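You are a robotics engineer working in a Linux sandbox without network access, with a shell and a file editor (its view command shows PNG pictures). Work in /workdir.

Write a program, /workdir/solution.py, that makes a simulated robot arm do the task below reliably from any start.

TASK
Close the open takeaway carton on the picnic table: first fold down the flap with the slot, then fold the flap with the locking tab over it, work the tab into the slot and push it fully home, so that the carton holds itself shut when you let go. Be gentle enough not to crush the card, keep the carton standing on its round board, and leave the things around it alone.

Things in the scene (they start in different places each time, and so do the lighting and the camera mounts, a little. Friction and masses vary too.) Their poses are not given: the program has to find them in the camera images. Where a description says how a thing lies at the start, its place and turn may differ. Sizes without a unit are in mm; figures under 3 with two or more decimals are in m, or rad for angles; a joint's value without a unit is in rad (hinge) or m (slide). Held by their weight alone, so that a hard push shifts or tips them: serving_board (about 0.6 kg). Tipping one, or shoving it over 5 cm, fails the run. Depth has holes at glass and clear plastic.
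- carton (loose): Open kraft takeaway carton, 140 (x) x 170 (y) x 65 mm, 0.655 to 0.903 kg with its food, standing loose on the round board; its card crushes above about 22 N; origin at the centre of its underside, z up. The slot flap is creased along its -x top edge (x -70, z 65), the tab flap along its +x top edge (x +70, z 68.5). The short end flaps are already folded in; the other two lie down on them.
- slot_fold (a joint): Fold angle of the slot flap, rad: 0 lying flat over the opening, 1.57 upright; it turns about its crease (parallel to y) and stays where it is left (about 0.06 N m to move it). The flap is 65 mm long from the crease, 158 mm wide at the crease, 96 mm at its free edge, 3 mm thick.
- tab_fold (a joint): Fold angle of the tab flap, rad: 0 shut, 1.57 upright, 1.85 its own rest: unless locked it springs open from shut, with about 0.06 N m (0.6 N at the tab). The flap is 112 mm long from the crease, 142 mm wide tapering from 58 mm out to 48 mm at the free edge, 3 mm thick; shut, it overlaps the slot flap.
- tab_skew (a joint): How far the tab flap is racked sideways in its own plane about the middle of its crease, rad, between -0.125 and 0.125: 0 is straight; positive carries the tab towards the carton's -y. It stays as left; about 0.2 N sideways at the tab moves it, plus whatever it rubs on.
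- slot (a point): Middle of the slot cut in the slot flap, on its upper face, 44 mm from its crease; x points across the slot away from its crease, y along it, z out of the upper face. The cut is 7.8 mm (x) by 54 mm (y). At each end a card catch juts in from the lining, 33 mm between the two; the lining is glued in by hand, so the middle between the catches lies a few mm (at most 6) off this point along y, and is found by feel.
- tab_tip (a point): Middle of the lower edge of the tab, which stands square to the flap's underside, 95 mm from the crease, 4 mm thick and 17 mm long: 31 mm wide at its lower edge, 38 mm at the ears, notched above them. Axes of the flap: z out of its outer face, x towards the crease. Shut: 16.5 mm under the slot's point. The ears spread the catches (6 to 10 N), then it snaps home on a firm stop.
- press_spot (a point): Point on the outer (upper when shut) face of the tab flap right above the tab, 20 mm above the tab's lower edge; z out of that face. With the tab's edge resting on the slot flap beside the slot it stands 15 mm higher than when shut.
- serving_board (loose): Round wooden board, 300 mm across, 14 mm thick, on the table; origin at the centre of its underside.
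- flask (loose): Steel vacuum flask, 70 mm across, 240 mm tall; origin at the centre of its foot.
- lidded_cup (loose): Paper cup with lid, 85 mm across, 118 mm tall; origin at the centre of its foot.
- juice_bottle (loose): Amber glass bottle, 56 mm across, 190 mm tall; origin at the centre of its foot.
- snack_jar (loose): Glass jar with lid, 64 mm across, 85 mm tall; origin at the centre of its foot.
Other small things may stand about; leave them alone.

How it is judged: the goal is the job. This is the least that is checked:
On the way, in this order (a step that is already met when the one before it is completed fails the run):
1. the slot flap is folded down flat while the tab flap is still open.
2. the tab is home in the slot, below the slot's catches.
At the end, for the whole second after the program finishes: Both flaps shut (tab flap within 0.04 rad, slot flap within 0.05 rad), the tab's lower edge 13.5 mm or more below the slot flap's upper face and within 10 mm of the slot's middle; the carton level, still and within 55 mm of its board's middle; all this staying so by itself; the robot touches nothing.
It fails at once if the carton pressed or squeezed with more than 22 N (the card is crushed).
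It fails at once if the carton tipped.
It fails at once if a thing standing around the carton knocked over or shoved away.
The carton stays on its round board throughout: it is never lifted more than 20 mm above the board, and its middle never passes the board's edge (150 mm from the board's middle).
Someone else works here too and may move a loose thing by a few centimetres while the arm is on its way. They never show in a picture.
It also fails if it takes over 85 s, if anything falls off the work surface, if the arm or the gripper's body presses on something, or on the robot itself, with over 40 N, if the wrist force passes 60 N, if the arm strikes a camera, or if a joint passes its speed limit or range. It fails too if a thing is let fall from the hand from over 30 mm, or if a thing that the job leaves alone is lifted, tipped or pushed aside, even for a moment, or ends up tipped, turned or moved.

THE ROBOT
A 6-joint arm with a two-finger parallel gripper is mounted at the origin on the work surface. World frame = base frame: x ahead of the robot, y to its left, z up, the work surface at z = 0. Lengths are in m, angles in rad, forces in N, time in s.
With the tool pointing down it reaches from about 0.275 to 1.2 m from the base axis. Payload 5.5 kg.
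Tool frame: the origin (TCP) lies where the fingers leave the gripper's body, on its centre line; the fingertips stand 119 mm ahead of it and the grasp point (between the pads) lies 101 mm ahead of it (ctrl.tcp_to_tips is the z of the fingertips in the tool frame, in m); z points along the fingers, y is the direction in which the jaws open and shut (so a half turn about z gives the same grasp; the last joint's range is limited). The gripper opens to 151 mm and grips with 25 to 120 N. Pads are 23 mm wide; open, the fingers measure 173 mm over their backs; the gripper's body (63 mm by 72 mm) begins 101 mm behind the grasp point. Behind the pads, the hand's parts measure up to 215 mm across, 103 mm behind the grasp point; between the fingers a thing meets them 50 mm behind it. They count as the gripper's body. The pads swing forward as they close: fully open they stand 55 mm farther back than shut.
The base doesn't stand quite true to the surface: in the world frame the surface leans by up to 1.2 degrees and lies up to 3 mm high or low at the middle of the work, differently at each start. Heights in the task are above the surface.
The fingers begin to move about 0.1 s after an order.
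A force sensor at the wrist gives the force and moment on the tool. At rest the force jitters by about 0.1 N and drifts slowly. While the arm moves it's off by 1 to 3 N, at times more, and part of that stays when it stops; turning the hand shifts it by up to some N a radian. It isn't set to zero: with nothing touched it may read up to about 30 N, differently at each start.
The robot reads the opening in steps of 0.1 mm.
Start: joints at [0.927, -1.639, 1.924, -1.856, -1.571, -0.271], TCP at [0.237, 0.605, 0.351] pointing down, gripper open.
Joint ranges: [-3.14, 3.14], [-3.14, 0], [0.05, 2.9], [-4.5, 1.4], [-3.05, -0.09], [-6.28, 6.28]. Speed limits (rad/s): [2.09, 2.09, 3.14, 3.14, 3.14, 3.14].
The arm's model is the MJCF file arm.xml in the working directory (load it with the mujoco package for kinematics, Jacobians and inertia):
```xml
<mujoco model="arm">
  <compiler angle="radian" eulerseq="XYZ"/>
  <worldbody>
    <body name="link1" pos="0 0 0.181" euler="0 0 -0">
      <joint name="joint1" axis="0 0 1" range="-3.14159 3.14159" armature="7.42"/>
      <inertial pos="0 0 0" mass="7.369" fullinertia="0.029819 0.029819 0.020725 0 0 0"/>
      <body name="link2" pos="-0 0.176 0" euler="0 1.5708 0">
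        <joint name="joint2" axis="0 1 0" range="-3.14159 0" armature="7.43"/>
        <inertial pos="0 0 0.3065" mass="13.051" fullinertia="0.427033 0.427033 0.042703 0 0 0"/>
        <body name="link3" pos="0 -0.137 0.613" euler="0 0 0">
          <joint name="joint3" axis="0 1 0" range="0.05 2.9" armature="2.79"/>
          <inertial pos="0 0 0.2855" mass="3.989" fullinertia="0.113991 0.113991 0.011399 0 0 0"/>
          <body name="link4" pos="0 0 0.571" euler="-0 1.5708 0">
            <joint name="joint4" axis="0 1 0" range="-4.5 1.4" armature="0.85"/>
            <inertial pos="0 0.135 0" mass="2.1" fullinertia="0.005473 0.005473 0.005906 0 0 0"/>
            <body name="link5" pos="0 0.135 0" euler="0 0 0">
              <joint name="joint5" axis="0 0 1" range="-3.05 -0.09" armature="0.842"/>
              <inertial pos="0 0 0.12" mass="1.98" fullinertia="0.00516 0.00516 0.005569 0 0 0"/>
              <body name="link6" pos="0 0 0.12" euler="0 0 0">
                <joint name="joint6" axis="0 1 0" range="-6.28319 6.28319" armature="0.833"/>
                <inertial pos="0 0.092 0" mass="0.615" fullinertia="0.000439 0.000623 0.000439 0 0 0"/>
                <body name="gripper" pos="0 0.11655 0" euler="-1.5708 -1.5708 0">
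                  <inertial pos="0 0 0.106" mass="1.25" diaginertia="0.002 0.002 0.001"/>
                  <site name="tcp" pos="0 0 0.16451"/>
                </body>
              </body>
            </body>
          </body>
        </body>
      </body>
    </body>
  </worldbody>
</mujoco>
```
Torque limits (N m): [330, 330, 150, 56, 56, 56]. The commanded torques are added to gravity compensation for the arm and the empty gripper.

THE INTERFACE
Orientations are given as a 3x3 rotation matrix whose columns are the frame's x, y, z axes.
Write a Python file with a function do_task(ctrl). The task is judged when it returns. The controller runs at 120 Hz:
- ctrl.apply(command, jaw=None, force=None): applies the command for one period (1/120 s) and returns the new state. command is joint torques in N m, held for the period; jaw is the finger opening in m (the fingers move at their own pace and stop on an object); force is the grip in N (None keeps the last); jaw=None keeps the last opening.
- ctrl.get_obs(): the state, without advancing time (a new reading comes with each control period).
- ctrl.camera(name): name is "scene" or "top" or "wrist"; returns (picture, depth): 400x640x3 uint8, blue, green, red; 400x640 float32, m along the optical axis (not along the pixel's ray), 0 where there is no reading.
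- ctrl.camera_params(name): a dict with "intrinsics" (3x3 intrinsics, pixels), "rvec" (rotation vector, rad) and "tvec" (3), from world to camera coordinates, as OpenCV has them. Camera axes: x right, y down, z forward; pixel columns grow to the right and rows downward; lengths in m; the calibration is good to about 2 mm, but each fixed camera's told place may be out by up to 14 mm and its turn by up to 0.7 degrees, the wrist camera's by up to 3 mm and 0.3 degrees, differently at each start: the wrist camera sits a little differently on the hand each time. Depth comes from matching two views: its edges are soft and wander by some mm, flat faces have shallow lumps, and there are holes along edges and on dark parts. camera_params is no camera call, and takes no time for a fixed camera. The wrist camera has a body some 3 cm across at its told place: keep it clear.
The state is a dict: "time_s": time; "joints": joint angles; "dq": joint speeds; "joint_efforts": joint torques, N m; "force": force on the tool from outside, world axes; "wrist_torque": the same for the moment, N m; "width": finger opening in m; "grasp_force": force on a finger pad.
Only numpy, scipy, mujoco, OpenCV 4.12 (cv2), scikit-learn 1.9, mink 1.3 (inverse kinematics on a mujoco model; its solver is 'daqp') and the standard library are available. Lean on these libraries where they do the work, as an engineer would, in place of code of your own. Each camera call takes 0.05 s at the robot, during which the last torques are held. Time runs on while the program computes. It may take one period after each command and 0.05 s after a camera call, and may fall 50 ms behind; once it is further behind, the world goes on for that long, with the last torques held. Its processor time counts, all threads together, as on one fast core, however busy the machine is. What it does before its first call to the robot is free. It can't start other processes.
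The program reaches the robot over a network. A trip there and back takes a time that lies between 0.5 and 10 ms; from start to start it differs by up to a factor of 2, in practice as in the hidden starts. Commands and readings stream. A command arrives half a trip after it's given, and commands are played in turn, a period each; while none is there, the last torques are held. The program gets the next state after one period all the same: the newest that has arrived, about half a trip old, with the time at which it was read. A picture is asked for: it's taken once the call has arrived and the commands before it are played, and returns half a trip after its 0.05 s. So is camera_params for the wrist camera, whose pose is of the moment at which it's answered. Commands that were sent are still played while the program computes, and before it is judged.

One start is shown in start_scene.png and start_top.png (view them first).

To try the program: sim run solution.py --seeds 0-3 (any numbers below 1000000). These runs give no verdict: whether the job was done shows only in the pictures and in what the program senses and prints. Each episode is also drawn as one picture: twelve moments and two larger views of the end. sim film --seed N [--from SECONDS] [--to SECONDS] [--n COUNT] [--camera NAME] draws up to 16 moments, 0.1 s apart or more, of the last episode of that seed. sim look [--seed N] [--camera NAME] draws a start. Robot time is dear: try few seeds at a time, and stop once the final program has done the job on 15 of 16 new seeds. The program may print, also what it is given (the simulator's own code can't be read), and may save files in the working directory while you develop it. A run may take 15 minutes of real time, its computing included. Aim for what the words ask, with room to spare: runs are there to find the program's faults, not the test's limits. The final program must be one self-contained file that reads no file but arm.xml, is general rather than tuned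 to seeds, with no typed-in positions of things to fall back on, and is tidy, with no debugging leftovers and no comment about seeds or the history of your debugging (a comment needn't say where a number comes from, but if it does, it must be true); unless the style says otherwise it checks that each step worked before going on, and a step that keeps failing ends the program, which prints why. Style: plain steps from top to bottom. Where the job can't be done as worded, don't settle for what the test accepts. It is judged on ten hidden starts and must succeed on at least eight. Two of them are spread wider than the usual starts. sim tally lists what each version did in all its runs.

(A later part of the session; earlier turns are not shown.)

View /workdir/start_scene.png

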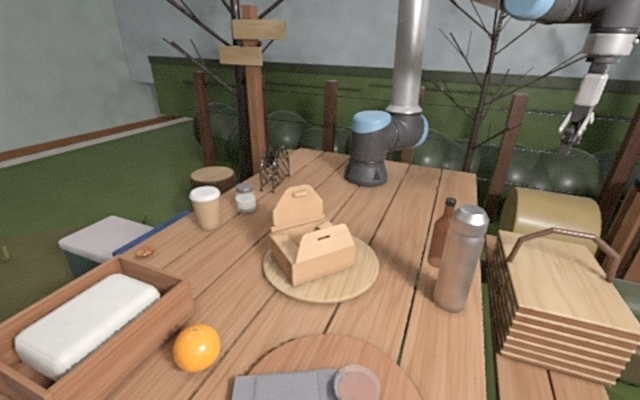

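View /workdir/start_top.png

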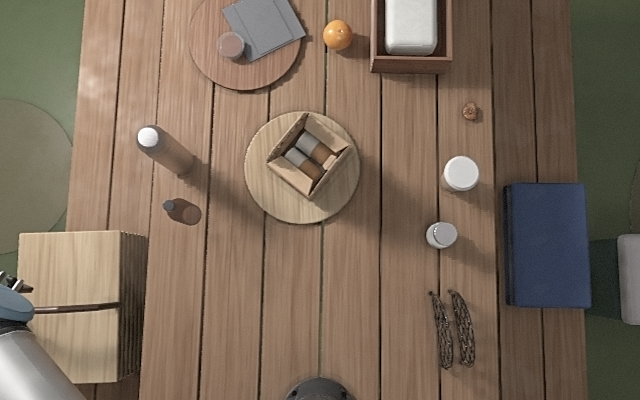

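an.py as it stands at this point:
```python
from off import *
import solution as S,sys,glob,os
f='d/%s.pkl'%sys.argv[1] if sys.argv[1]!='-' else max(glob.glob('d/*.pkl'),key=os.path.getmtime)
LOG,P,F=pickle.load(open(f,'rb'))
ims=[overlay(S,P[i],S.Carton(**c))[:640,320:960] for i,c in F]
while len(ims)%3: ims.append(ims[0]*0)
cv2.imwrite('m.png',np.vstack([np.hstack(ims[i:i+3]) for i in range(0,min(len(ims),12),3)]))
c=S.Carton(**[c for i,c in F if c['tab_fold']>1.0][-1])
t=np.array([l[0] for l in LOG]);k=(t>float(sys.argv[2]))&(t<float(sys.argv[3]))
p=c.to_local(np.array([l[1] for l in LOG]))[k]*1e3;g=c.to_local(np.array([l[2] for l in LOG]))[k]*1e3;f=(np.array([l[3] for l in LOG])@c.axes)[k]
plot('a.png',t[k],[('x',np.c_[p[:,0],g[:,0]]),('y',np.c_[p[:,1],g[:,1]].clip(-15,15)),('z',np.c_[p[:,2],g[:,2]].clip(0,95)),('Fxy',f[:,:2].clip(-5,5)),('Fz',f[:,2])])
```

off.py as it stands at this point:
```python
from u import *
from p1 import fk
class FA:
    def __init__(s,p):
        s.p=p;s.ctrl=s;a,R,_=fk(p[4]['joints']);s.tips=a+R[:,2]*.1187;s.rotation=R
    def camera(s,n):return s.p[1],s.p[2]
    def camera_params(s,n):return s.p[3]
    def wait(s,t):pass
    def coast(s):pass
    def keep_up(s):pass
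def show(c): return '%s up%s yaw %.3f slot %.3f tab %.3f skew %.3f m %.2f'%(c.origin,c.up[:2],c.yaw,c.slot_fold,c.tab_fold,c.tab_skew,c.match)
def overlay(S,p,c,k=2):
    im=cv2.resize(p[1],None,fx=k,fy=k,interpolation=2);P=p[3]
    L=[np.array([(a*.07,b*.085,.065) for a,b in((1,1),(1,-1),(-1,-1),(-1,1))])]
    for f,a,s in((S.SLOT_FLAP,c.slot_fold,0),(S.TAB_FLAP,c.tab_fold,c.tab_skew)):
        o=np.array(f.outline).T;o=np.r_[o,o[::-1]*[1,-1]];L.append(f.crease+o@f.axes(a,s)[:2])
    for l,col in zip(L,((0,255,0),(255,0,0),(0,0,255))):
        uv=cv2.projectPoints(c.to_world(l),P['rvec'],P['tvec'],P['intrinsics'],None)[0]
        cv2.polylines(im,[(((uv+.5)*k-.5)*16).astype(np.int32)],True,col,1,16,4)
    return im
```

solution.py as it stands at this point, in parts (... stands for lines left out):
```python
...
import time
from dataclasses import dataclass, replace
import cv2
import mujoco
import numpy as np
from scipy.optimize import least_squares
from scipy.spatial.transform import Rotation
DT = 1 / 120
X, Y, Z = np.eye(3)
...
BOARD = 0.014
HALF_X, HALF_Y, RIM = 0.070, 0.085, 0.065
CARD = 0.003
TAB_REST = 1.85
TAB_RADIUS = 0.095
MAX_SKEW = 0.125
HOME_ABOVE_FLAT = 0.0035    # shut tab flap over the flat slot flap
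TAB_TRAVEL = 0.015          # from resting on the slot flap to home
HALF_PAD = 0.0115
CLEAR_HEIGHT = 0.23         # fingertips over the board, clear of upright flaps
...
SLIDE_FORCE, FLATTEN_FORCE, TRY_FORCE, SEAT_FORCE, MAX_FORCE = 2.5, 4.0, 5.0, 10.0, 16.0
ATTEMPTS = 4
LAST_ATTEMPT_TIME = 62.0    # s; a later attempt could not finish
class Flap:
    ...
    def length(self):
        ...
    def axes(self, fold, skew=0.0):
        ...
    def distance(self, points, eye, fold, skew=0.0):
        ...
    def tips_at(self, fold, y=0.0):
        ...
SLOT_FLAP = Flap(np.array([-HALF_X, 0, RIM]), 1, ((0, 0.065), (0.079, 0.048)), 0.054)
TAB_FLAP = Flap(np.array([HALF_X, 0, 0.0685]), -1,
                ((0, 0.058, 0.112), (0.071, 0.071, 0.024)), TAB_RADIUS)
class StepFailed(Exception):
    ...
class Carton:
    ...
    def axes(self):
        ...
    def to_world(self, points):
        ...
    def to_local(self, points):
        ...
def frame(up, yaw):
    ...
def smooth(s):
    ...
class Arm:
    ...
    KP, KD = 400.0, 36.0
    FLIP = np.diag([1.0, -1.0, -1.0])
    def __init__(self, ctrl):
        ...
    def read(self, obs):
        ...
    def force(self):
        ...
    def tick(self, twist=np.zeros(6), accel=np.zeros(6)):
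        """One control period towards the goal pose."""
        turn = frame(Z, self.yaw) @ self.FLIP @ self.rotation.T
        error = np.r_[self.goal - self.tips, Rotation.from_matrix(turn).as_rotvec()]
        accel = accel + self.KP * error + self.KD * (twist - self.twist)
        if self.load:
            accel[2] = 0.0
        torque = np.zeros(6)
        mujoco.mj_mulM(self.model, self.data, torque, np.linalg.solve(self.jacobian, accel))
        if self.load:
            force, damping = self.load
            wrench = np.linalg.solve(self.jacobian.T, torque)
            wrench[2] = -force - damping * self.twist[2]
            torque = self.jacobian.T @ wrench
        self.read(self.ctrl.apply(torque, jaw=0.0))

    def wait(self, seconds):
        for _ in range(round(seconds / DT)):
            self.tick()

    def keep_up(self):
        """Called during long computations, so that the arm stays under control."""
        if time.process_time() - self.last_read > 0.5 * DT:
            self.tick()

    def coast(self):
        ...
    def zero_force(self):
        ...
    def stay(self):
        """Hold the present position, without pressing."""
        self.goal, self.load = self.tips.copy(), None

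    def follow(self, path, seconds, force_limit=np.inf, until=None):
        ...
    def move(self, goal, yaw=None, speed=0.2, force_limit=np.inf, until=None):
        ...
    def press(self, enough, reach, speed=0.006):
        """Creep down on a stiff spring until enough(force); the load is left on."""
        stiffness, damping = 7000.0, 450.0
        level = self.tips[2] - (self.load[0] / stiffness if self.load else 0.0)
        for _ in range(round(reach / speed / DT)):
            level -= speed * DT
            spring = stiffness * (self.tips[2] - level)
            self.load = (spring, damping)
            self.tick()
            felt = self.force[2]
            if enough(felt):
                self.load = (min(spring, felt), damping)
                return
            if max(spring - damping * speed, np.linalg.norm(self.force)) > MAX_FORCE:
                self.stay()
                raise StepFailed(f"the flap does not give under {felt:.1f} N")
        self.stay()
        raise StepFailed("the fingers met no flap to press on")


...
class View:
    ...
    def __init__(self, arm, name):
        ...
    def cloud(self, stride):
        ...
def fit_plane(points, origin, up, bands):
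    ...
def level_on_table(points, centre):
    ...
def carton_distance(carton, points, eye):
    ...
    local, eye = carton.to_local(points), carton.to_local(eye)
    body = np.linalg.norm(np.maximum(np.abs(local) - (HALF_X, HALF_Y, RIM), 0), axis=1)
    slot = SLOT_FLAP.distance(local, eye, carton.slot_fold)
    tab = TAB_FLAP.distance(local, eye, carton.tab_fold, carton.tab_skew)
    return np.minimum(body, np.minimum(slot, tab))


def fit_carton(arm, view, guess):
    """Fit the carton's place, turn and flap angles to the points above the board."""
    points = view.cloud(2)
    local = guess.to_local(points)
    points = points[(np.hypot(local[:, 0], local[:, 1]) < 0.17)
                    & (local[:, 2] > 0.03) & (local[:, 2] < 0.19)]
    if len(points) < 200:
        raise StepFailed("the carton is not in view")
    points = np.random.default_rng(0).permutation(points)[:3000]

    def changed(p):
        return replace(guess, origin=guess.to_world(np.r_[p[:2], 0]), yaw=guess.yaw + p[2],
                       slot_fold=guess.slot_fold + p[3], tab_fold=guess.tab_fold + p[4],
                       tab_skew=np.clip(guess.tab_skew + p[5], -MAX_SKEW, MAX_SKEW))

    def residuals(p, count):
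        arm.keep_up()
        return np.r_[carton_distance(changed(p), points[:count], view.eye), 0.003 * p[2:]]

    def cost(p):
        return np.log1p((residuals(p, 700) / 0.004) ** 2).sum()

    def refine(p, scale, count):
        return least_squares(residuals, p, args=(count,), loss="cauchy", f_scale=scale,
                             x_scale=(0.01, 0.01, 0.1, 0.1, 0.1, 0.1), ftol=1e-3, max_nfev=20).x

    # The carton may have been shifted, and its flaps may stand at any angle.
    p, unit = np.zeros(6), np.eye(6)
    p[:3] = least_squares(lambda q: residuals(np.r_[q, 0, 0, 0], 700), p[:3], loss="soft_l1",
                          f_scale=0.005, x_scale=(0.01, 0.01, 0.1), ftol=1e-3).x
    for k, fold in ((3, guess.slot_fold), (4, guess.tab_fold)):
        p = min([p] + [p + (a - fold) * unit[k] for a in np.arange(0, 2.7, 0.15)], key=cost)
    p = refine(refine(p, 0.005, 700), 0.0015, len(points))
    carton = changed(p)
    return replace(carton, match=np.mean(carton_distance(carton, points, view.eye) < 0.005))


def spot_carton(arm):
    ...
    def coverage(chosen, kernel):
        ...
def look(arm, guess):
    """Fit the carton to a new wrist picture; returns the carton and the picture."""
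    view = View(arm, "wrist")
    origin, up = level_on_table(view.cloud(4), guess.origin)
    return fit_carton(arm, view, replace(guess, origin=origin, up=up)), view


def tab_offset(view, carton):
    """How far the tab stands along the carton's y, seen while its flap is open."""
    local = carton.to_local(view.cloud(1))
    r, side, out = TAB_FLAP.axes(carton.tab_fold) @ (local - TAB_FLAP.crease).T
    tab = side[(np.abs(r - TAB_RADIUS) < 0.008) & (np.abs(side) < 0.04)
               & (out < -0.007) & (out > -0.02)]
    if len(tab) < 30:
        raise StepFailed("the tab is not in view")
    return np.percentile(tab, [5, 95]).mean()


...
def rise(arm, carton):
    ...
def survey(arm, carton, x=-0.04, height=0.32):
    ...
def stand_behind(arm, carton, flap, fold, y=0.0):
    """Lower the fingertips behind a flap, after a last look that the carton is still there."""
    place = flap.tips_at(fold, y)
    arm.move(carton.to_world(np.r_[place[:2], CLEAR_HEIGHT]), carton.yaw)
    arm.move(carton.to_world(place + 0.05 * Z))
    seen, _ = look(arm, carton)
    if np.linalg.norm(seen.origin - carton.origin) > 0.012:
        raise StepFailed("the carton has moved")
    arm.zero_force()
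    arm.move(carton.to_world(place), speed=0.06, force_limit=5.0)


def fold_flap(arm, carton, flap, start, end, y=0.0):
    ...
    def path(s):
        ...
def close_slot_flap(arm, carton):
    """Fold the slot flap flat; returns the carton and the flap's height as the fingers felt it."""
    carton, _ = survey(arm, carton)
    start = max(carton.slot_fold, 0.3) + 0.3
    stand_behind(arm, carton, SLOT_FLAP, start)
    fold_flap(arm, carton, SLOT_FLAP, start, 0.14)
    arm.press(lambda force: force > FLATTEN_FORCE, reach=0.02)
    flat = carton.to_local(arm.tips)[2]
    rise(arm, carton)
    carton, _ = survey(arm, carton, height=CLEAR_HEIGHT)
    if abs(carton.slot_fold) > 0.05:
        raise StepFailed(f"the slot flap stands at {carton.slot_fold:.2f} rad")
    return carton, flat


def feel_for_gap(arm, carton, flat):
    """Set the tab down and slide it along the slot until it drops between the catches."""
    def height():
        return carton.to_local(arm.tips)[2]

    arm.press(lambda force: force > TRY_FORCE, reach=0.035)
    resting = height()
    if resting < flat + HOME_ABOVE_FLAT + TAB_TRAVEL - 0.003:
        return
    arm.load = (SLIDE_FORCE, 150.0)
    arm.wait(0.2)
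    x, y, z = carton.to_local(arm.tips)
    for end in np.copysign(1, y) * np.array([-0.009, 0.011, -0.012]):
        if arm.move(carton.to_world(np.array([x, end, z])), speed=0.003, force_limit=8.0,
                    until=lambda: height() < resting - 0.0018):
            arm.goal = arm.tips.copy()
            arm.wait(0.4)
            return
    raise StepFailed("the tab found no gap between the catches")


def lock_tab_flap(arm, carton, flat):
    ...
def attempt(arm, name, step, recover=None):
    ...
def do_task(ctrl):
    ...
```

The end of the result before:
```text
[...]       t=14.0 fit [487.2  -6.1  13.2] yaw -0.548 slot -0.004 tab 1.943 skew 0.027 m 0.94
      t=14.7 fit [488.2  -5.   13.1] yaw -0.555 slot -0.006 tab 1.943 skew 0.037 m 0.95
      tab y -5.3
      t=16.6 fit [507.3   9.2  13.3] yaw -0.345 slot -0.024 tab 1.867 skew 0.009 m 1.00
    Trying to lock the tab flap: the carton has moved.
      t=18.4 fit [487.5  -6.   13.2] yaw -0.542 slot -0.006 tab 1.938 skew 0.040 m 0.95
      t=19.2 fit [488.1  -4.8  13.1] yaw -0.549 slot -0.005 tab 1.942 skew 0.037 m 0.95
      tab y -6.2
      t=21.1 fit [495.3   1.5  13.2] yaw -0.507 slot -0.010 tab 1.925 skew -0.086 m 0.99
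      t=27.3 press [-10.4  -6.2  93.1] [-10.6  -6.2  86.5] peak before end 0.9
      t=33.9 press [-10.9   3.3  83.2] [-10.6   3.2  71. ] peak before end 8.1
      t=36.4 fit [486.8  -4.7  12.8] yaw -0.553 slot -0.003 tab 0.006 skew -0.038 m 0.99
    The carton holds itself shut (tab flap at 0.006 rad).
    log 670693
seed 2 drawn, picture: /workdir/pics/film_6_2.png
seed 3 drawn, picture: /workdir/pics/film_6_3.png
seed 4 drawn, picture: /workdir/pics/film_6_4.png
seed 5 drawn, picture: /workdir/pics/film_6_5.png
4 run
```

```bash
cd /workdir; python an.py 670693 5 36
```

View /workdir/m.png

View /workdir/a.png

View /workdir/pics/film_6_4.png

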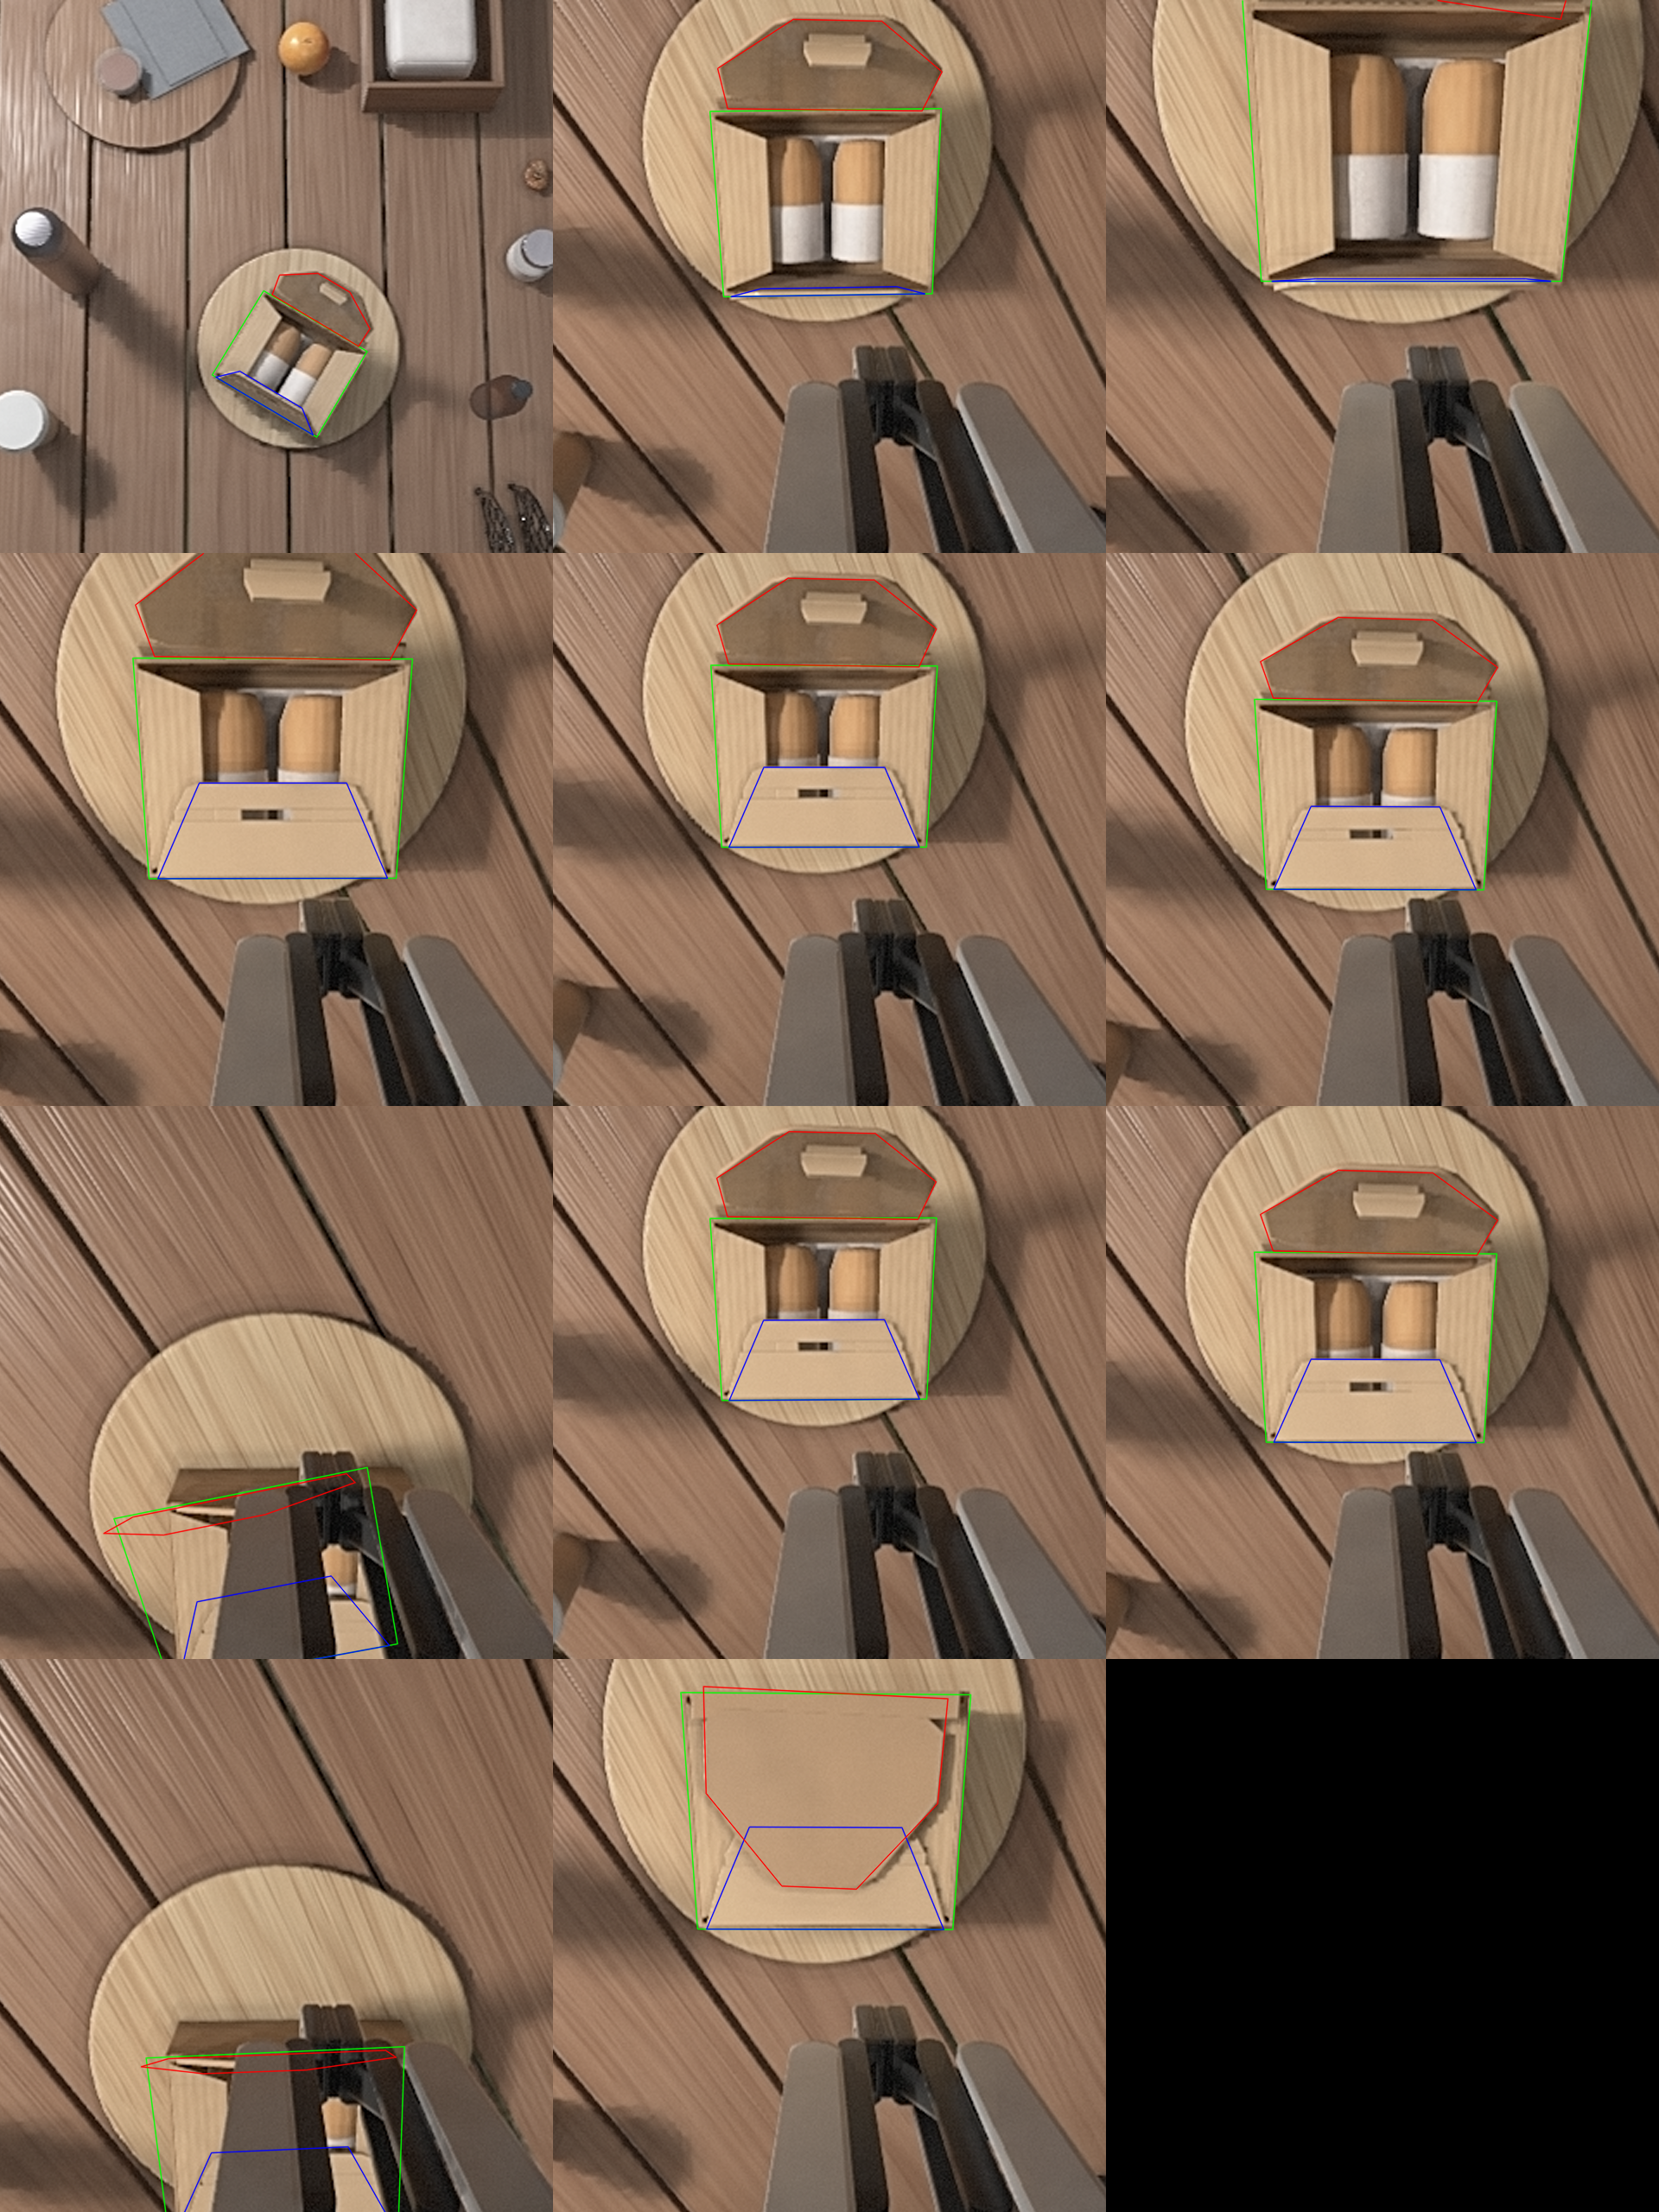

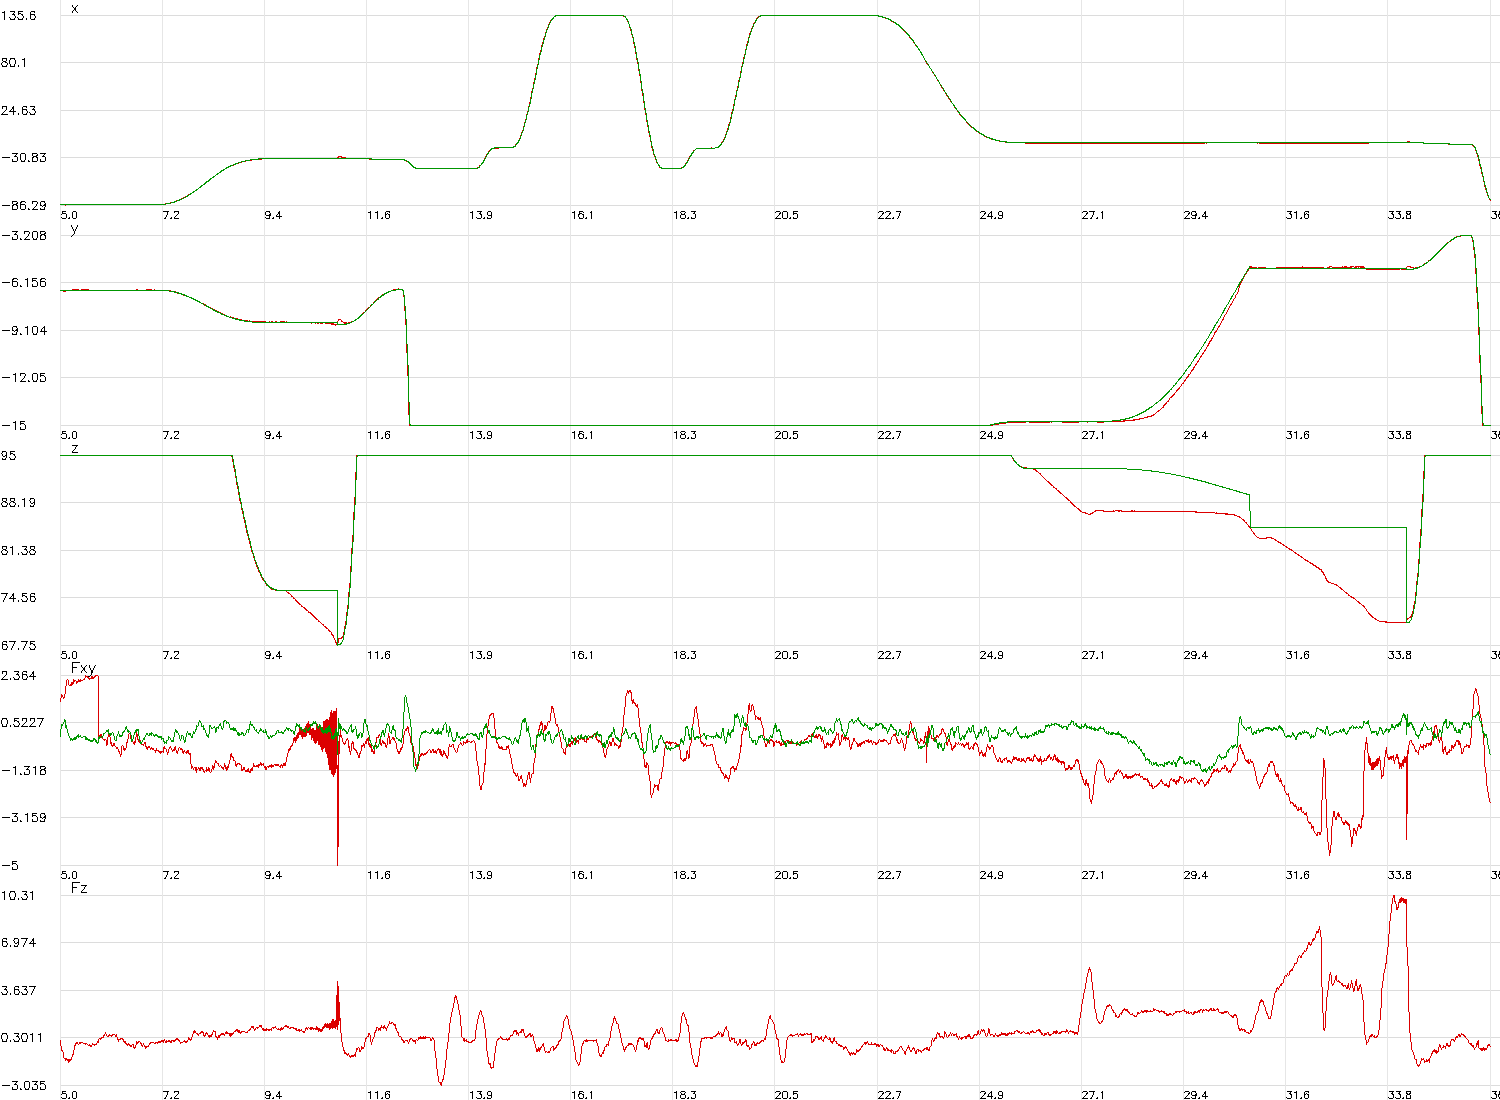

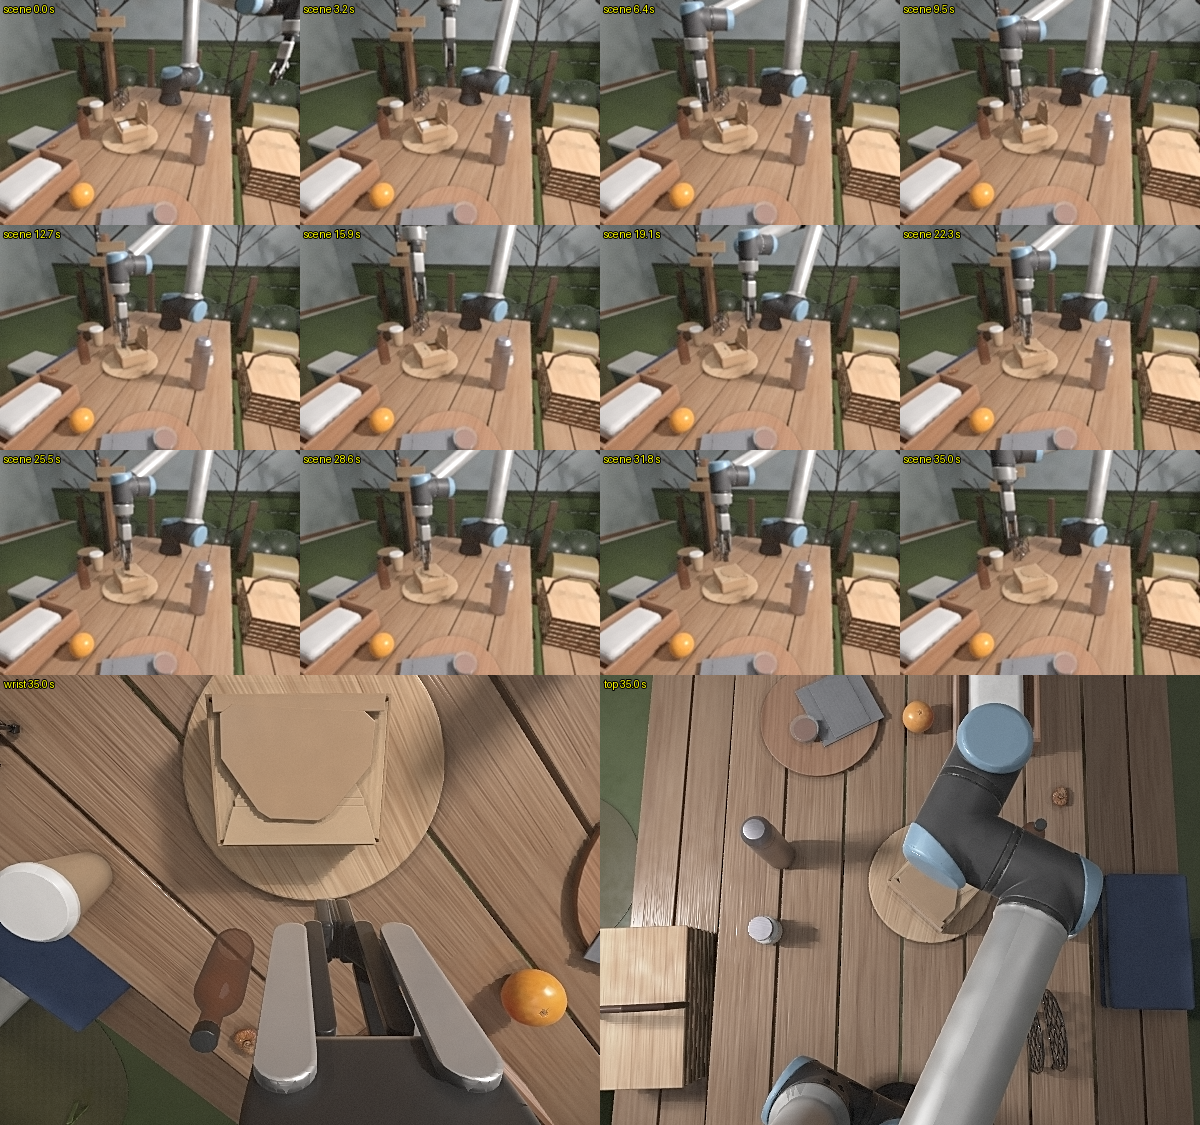

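```bash
cd /workdir; cat > a4.py <<'E'
from off import *
import solution as S,mujoco
m=mujoco.MjModel.from_xml_path('arm.xml');m.site_pos[0,2]+=.1187;d=mujoco.MjData(m)
for tag in('670693','037689','461547'):
    LOG,P,F=pickle.load(open(f'd/{tag}.pkl','rb'))
    q=min(P,key=lambda p:fk(p[4]['joints'])[0][2])[4]['joints']
    d.qpos[:]=q;mujoco.mj_forward(m,d);J=np.zeros((6,6));mujoco.mj_jacSite(m,d,J[:3],J[3:],0);M=np.zeros((6,6))
    for i in range(6): mujoco.mj_mulM(m,d,M[i],np.eye(6)[i])
    Li=J@np.linalg.solve(M,J.T);L=np.linalg.inv(Li);print('free mass',1/np.diag(Li)[:3],'locked',np.diag(L)[:3])
    D=36*L.copy();D[2]=0;D[:,2]=0;D[2,2]=450;print('now',np.sort(np.linalg.eigvals(Li@D).real))
    for dz in(150,300,450):
        D=36*(L-np.outer(np.eye(6)[2],np.eye(6)[2])/Li[2,2]);D[2,2]+=dz;print(dz,np.sort(np.linalg.eigvals(Li@D).real))
        D=36*(L-np.outer(L[2],L[2])/L[2,2]);D[2,2]+=dz;print(' schur',np.sort(np.linalg.eigvals(Li@D).real))
LOG,P,F=pickle.load(open(f'd/670693.pkl','rb'))
c=S.Carton(**F[-3][1]);t=np.array([l[0] for l in LOG]);k=(t>25.5)&(t<34.3)
p=c.to_local(np.array([l[1] for l in LOG]))[k]*1e3;g=c.to_local(np.array([l[2] for l in LOG]))[k]*1e3;f=(np.array([l[3] for l in LOG])@c.axes)[k]
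plot('a.png',t[k],[('x',np.c_[p[:,0],g[:,0]]),('y',np.c_[p[:,1],g[:,1]]),('z',p[:,2]),('F',np.c_[f,np.array([l[4] for l in LOG])[k]])])
E
python a4.py
```

View /workdir/a.png

```text
free mass [ 5.4242  5.2923 11.2794] locked [71.3388 60.9095 20.1899]
now [16.3178 36.     36.     36.     36.     88.0168]
150 [13.2985 36.     36.     36.     36.     36.    ]
 schur [ 6.2068 36.     36.     36.     36.     43.0918]
300 [26.5971 36.     36.     36.     36.     36.    ]
 schur [10.2112 36.     36.     36.     36.     52.3859]
450 [36.     36.     36.     36.     36.     39.8956]
 schur [12.696  36.     36.     36.     36.     63.1996]
free mass [ 5.1085  5.0212 11.2139] locked [46.8854 33.5363 19.8511]
now [16.5459 36.     36.     36.     36.     87.3105]
150 [13.3762 36.     36.     36.     36.     36.    ]
 schur [ 6.3176 36.     36.     36.     36.     43.0587]
300 [26.7524 36.     36.     36.     36.     36.    ]
 schur [10.3901 36.     36.     36.     36.     52.3623]
450 [36.     36.     36.     36.     36.     40.1286]
 schur [12.9085 36.     36.     36.     36.     63.2202]
free mass [ 5.0957  4.8334 11.0948] locked [45.4229 25.6845 19.1762]
now [17.027  36.     36.     36.     36.     85.7545]
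150 [13.5198 36.     36.     36.     36.     36.    ]
 schur [ 6.554  36.     36.     36.     36.     42.9658]
300 [27.0397 36.     36.     36.     36.     36.    ]
 schur [10.7762 36.     36.     36.     36.     52.2635]
450 [36.     36.     36.     36.     36.     40.5595]
 schur [13.3691 36.     36.     36.     36.     63.1904]
```

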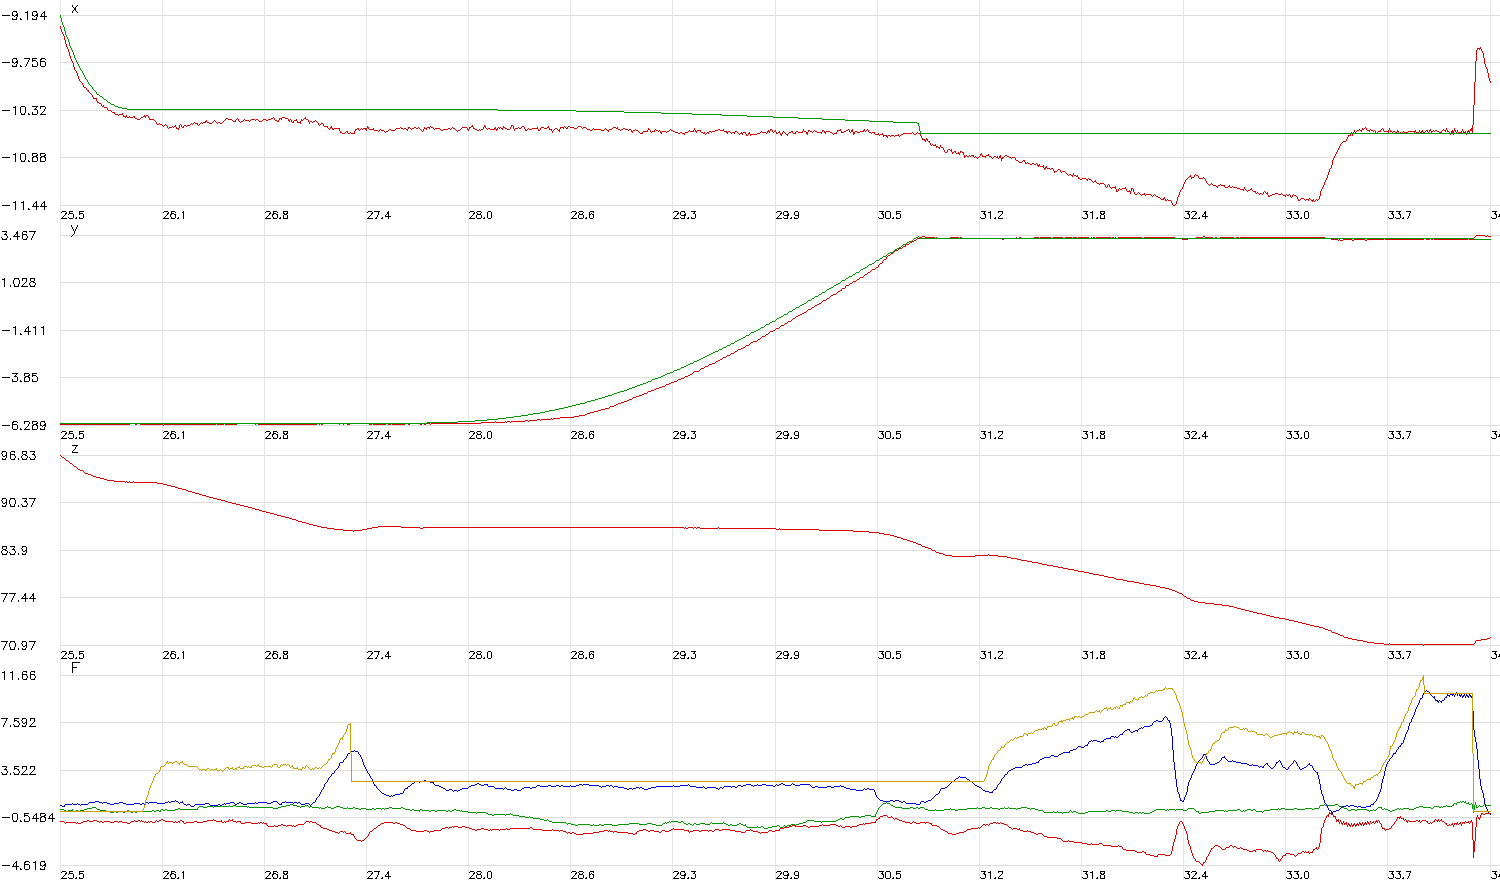

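```bash
cd /workdir; python - <<'E'
s=open('solution.py').read()
def rep(a,b):
    global s
    assert s.count(a)==1,a
    s=s.replace(a,b)
a=s.index("        if self.load:\n            accel[2] = 0.0"); b=s.index("    def wait(")
s=s[:a]+'''        response = np.zeros((6, 6))
        mujoco.mj_solveM(self.model, self.data, response, self.jacobian)
        inertia = np.linalg.inv(response @ self.jacobian.T)
        wrench = inertia @ accel
        if self.load:       # leave the height free, without disturbing the other five axes
            force, damping = self.load
            drag = damping * (twist[2] - self.twist[2])
            wrench += inertia[2] / inertia[2, 2] * (drag - wrench[2])
            wrench[2] -= force
        self.read(self.ctrl.apply(self.jacobian.T @ wrench, jaw=0.0))

'''+s[b:]
rep("stiffness, damping = 7000.0, 450.0","stiffness, damping = 6000.0, 600.0")
rep('''            self.tick()
            felt =''','''            self.tick(np.r_[-speed * Z, 0, 0, 0])
            felt =''')
rep("max(spring - damping * speed, np","max(spring, np")
rep('''        """Hold the present position, without pressing."""
''','''        """Ease off any load and hold the present position."""
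        if self.load:
            force, damping = self.load
            for share in np.linspace(1, 0, 30):
                self.load = (share * force, damping)
                self.tick()
''')
rep('''def fit_carton(arm, view, guess):
    """Fit the carton's place, turn and flap angles to the points above the board."""
    points = view.cloud(2)
    local = guess.to_local(points)
''','''def points_over_board(view, carton):
    """A shuffled sample of the points that stand above the board round the carton."""
    points = view.cloud(2)
    local = carton.to_local(points)
''')
rep('''    points = np.random.default_rng(0).permutation(points)[:3000]
''','''    return np.random.default_rng(0).permutation(points)[:3000]


def share_explained(carton, points, eye):
    return np.mean(carton_distance(carton, points, eye) < 0.007)


def fit_carton(arm, view, guess):
    """Fit the carton's place, turn and flap angles to the points above the board."""
    points = points_over_board(view, guess)
''')
rep("match=np.mean(carton_distance(carton, points, view.eye) < 0.005))","match=share_explained(carton, points, view.eye))")
rep('''    seen, _ = look(arm, carton)
    if np.linalg.norm(seen.origin - carton.origin) > 0.012:
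''','''    if has_moved(arm, carton):
''')
rep('''def tab_offset(''','''def has_moved(arm, carton):
    """The fingers may hide most of the carton, so a new place must also fit clearly better."""
    seen, view = look(arm, carton)
    old_match = share_explained(carton, points_over_board(view, carton), view.eye)
    return np.linalg.norm(seen.origin - carton.origin) > 0.008 and seen.match > old_match + 0.03


def tab_offset(''')
rep('''    start = max(carton.slot_fold, 0.3) + 0.3
''','''    if carton.slot_fold < 1.0:      # seen edge on, a standing flap can be missed
        carton = replace(carton, slot_fold=survey(arm, carton, x=-0.11)[0].slot_fold)
    start = max(carton.slot_fold, 0.3) + 0.3
''')
rep('''    flat = carton.to_local(arm.tips)[2]
''','''    flat = carton.to_local(arm.tips)[2]
    if abs(flat - RIM - CARD) > 0.007:
        raise StepFailed(f"the fingers stopped at a height of {1000 * flat:.0f} mm")
''')
rep('''    arm.load = (SLIDE_FORCE, 150.0)
''','''    arm.goal, arm.load = arm.tips.copy(), (SLIDE_FORCE, 150.0)
''')
open('solution.py','w').write(s)
E
cat > a5.py <<'E'
from off import *
import solution as S,mujoco,glob
m=mujoco.MjModel.from_xml_path('arm.xml');m.site_pos[0,2]+=.1187;d=mujoco.MjData(m)
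h=1/120;I=np.eye(6);O=0*I
for tag in('670693','037689','461547','215329'):
    LOG,P,F=pickle.load(open(f'd/{tag}.pkl','rb'))
    q=min(P,key=lambda p:fk(p[4]['joints'])[0][2])[4]['joints']
    d.qpos[:]=q;mujoco.mj_forward(m,d);J=np.zeros((6,6));mujoco.mj_jacSite(m,d,J[:3],J[3:],0);R=np.zeros((6,6));mujoco.mj_solveM(m,d,R,J)
    Li=R@J.T;L=np.linalg.inv(Li);Sc=L-np.outer(L[2],L[2])/L[2,2];E=np.outer(I[2],I[2]);G=np.outer(L[2]/L[2,2],I[2]);Q=(I-E)@L@(I-E)
    for n,K,D in(('old',400*Q+7000*E,36*Q+450*E),('free',400*L,36*L),('press',400*Sc+6000*E,36*Sc+600*G),('slide',400*Sc+300*E,36*Sc+150*G)):
        r=[]
        for dl in(1,2,3):
            N=12*(dl+1);A=np.eye(N,k=-12);A[:12,:12]=np.block([[I,h*I],[O,I]]);A[:12,-12:]-=np.vstack([h*h/2*I,h*I])@Li@np.hstack([K,D]);r.append(abs(np.linalg.eigvals(A)).max())
        if tag=='670693':print(n,np.array(r))
    for k in range(2,len(F)):
        i,c=F[k];pr=S.Carton(**F[k-1][1]);a=FA(P[i]);l=pr.to_local(a.tips)
        if abs(l[1]+.02)>.005 and l[2]<.225:
            print(tag,l,[int(S.has_moved(a,S.replace(pr,origin=pr.to_world(np.array(dx))))) for dx in([0,0,0],[.02,0,0],[-.02,0,0],[0,.02,0],[0,-.02,0],[.04,0,0],[-.04,0,0],[0,.04,0],[0,-.04,0])], S.share_explained(pr,S.points_over_board(S.View(a,'w'),pr),S.View(a,'w').eye))
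E
python a5.py
```

```text
old [0.9317 1.0885 1.147 ]
free [0.8522 0.8716 0.9642]
press [0.9326 0.9607 1.0408]
slide [0.9689 0.9672 0.9672]
670693 [-0.0826  0.      0.1691] [0, 1, 1, 1, 1, 1, 1, 1, 1] 0.9966666666666667
670693 [ 0.139  -0.0053  0.1976] [0, 1, 1, 0, 1, 1, 1, 0, 1] 0.9910714285714286
670693 [ 0.1389 -0.0062  0.1977] [0, 1, 1, 0, 1, 1, 1, 0, 1] 0.9940652818991098
037689 [-0.0973  0.      0.1672] [0, 1, 1, 1, 1, 1, 1, 1, 1] 0.9963333333333333
037689 [ 0.1232 -0.005   0.2055] [0, 1, 1, 1, 1, 1, 1, 1, 1] 0.9796708615682478
461547 [-0.1176  0.      0.1582] [0, 1, 1, 1, 1, 1, 1, 1, 1] 0.9923333333333333
461547 [ 0.1168 -0.0092  0.2078] [0, 1, 1, 1, 1, 1, 1, 1, 1] 0.9755671902268761
215329 [-0.1126  0.      0.1611] [0, 1, 1, 1, 1, 1, 1, 1, 1] 0.9953333333333333
215329 [ 0.0927 -0.0019  0.213 ] [0, 1, 1, 1, 1, 1, 1, 1, 1] 0.9762168141592921
```

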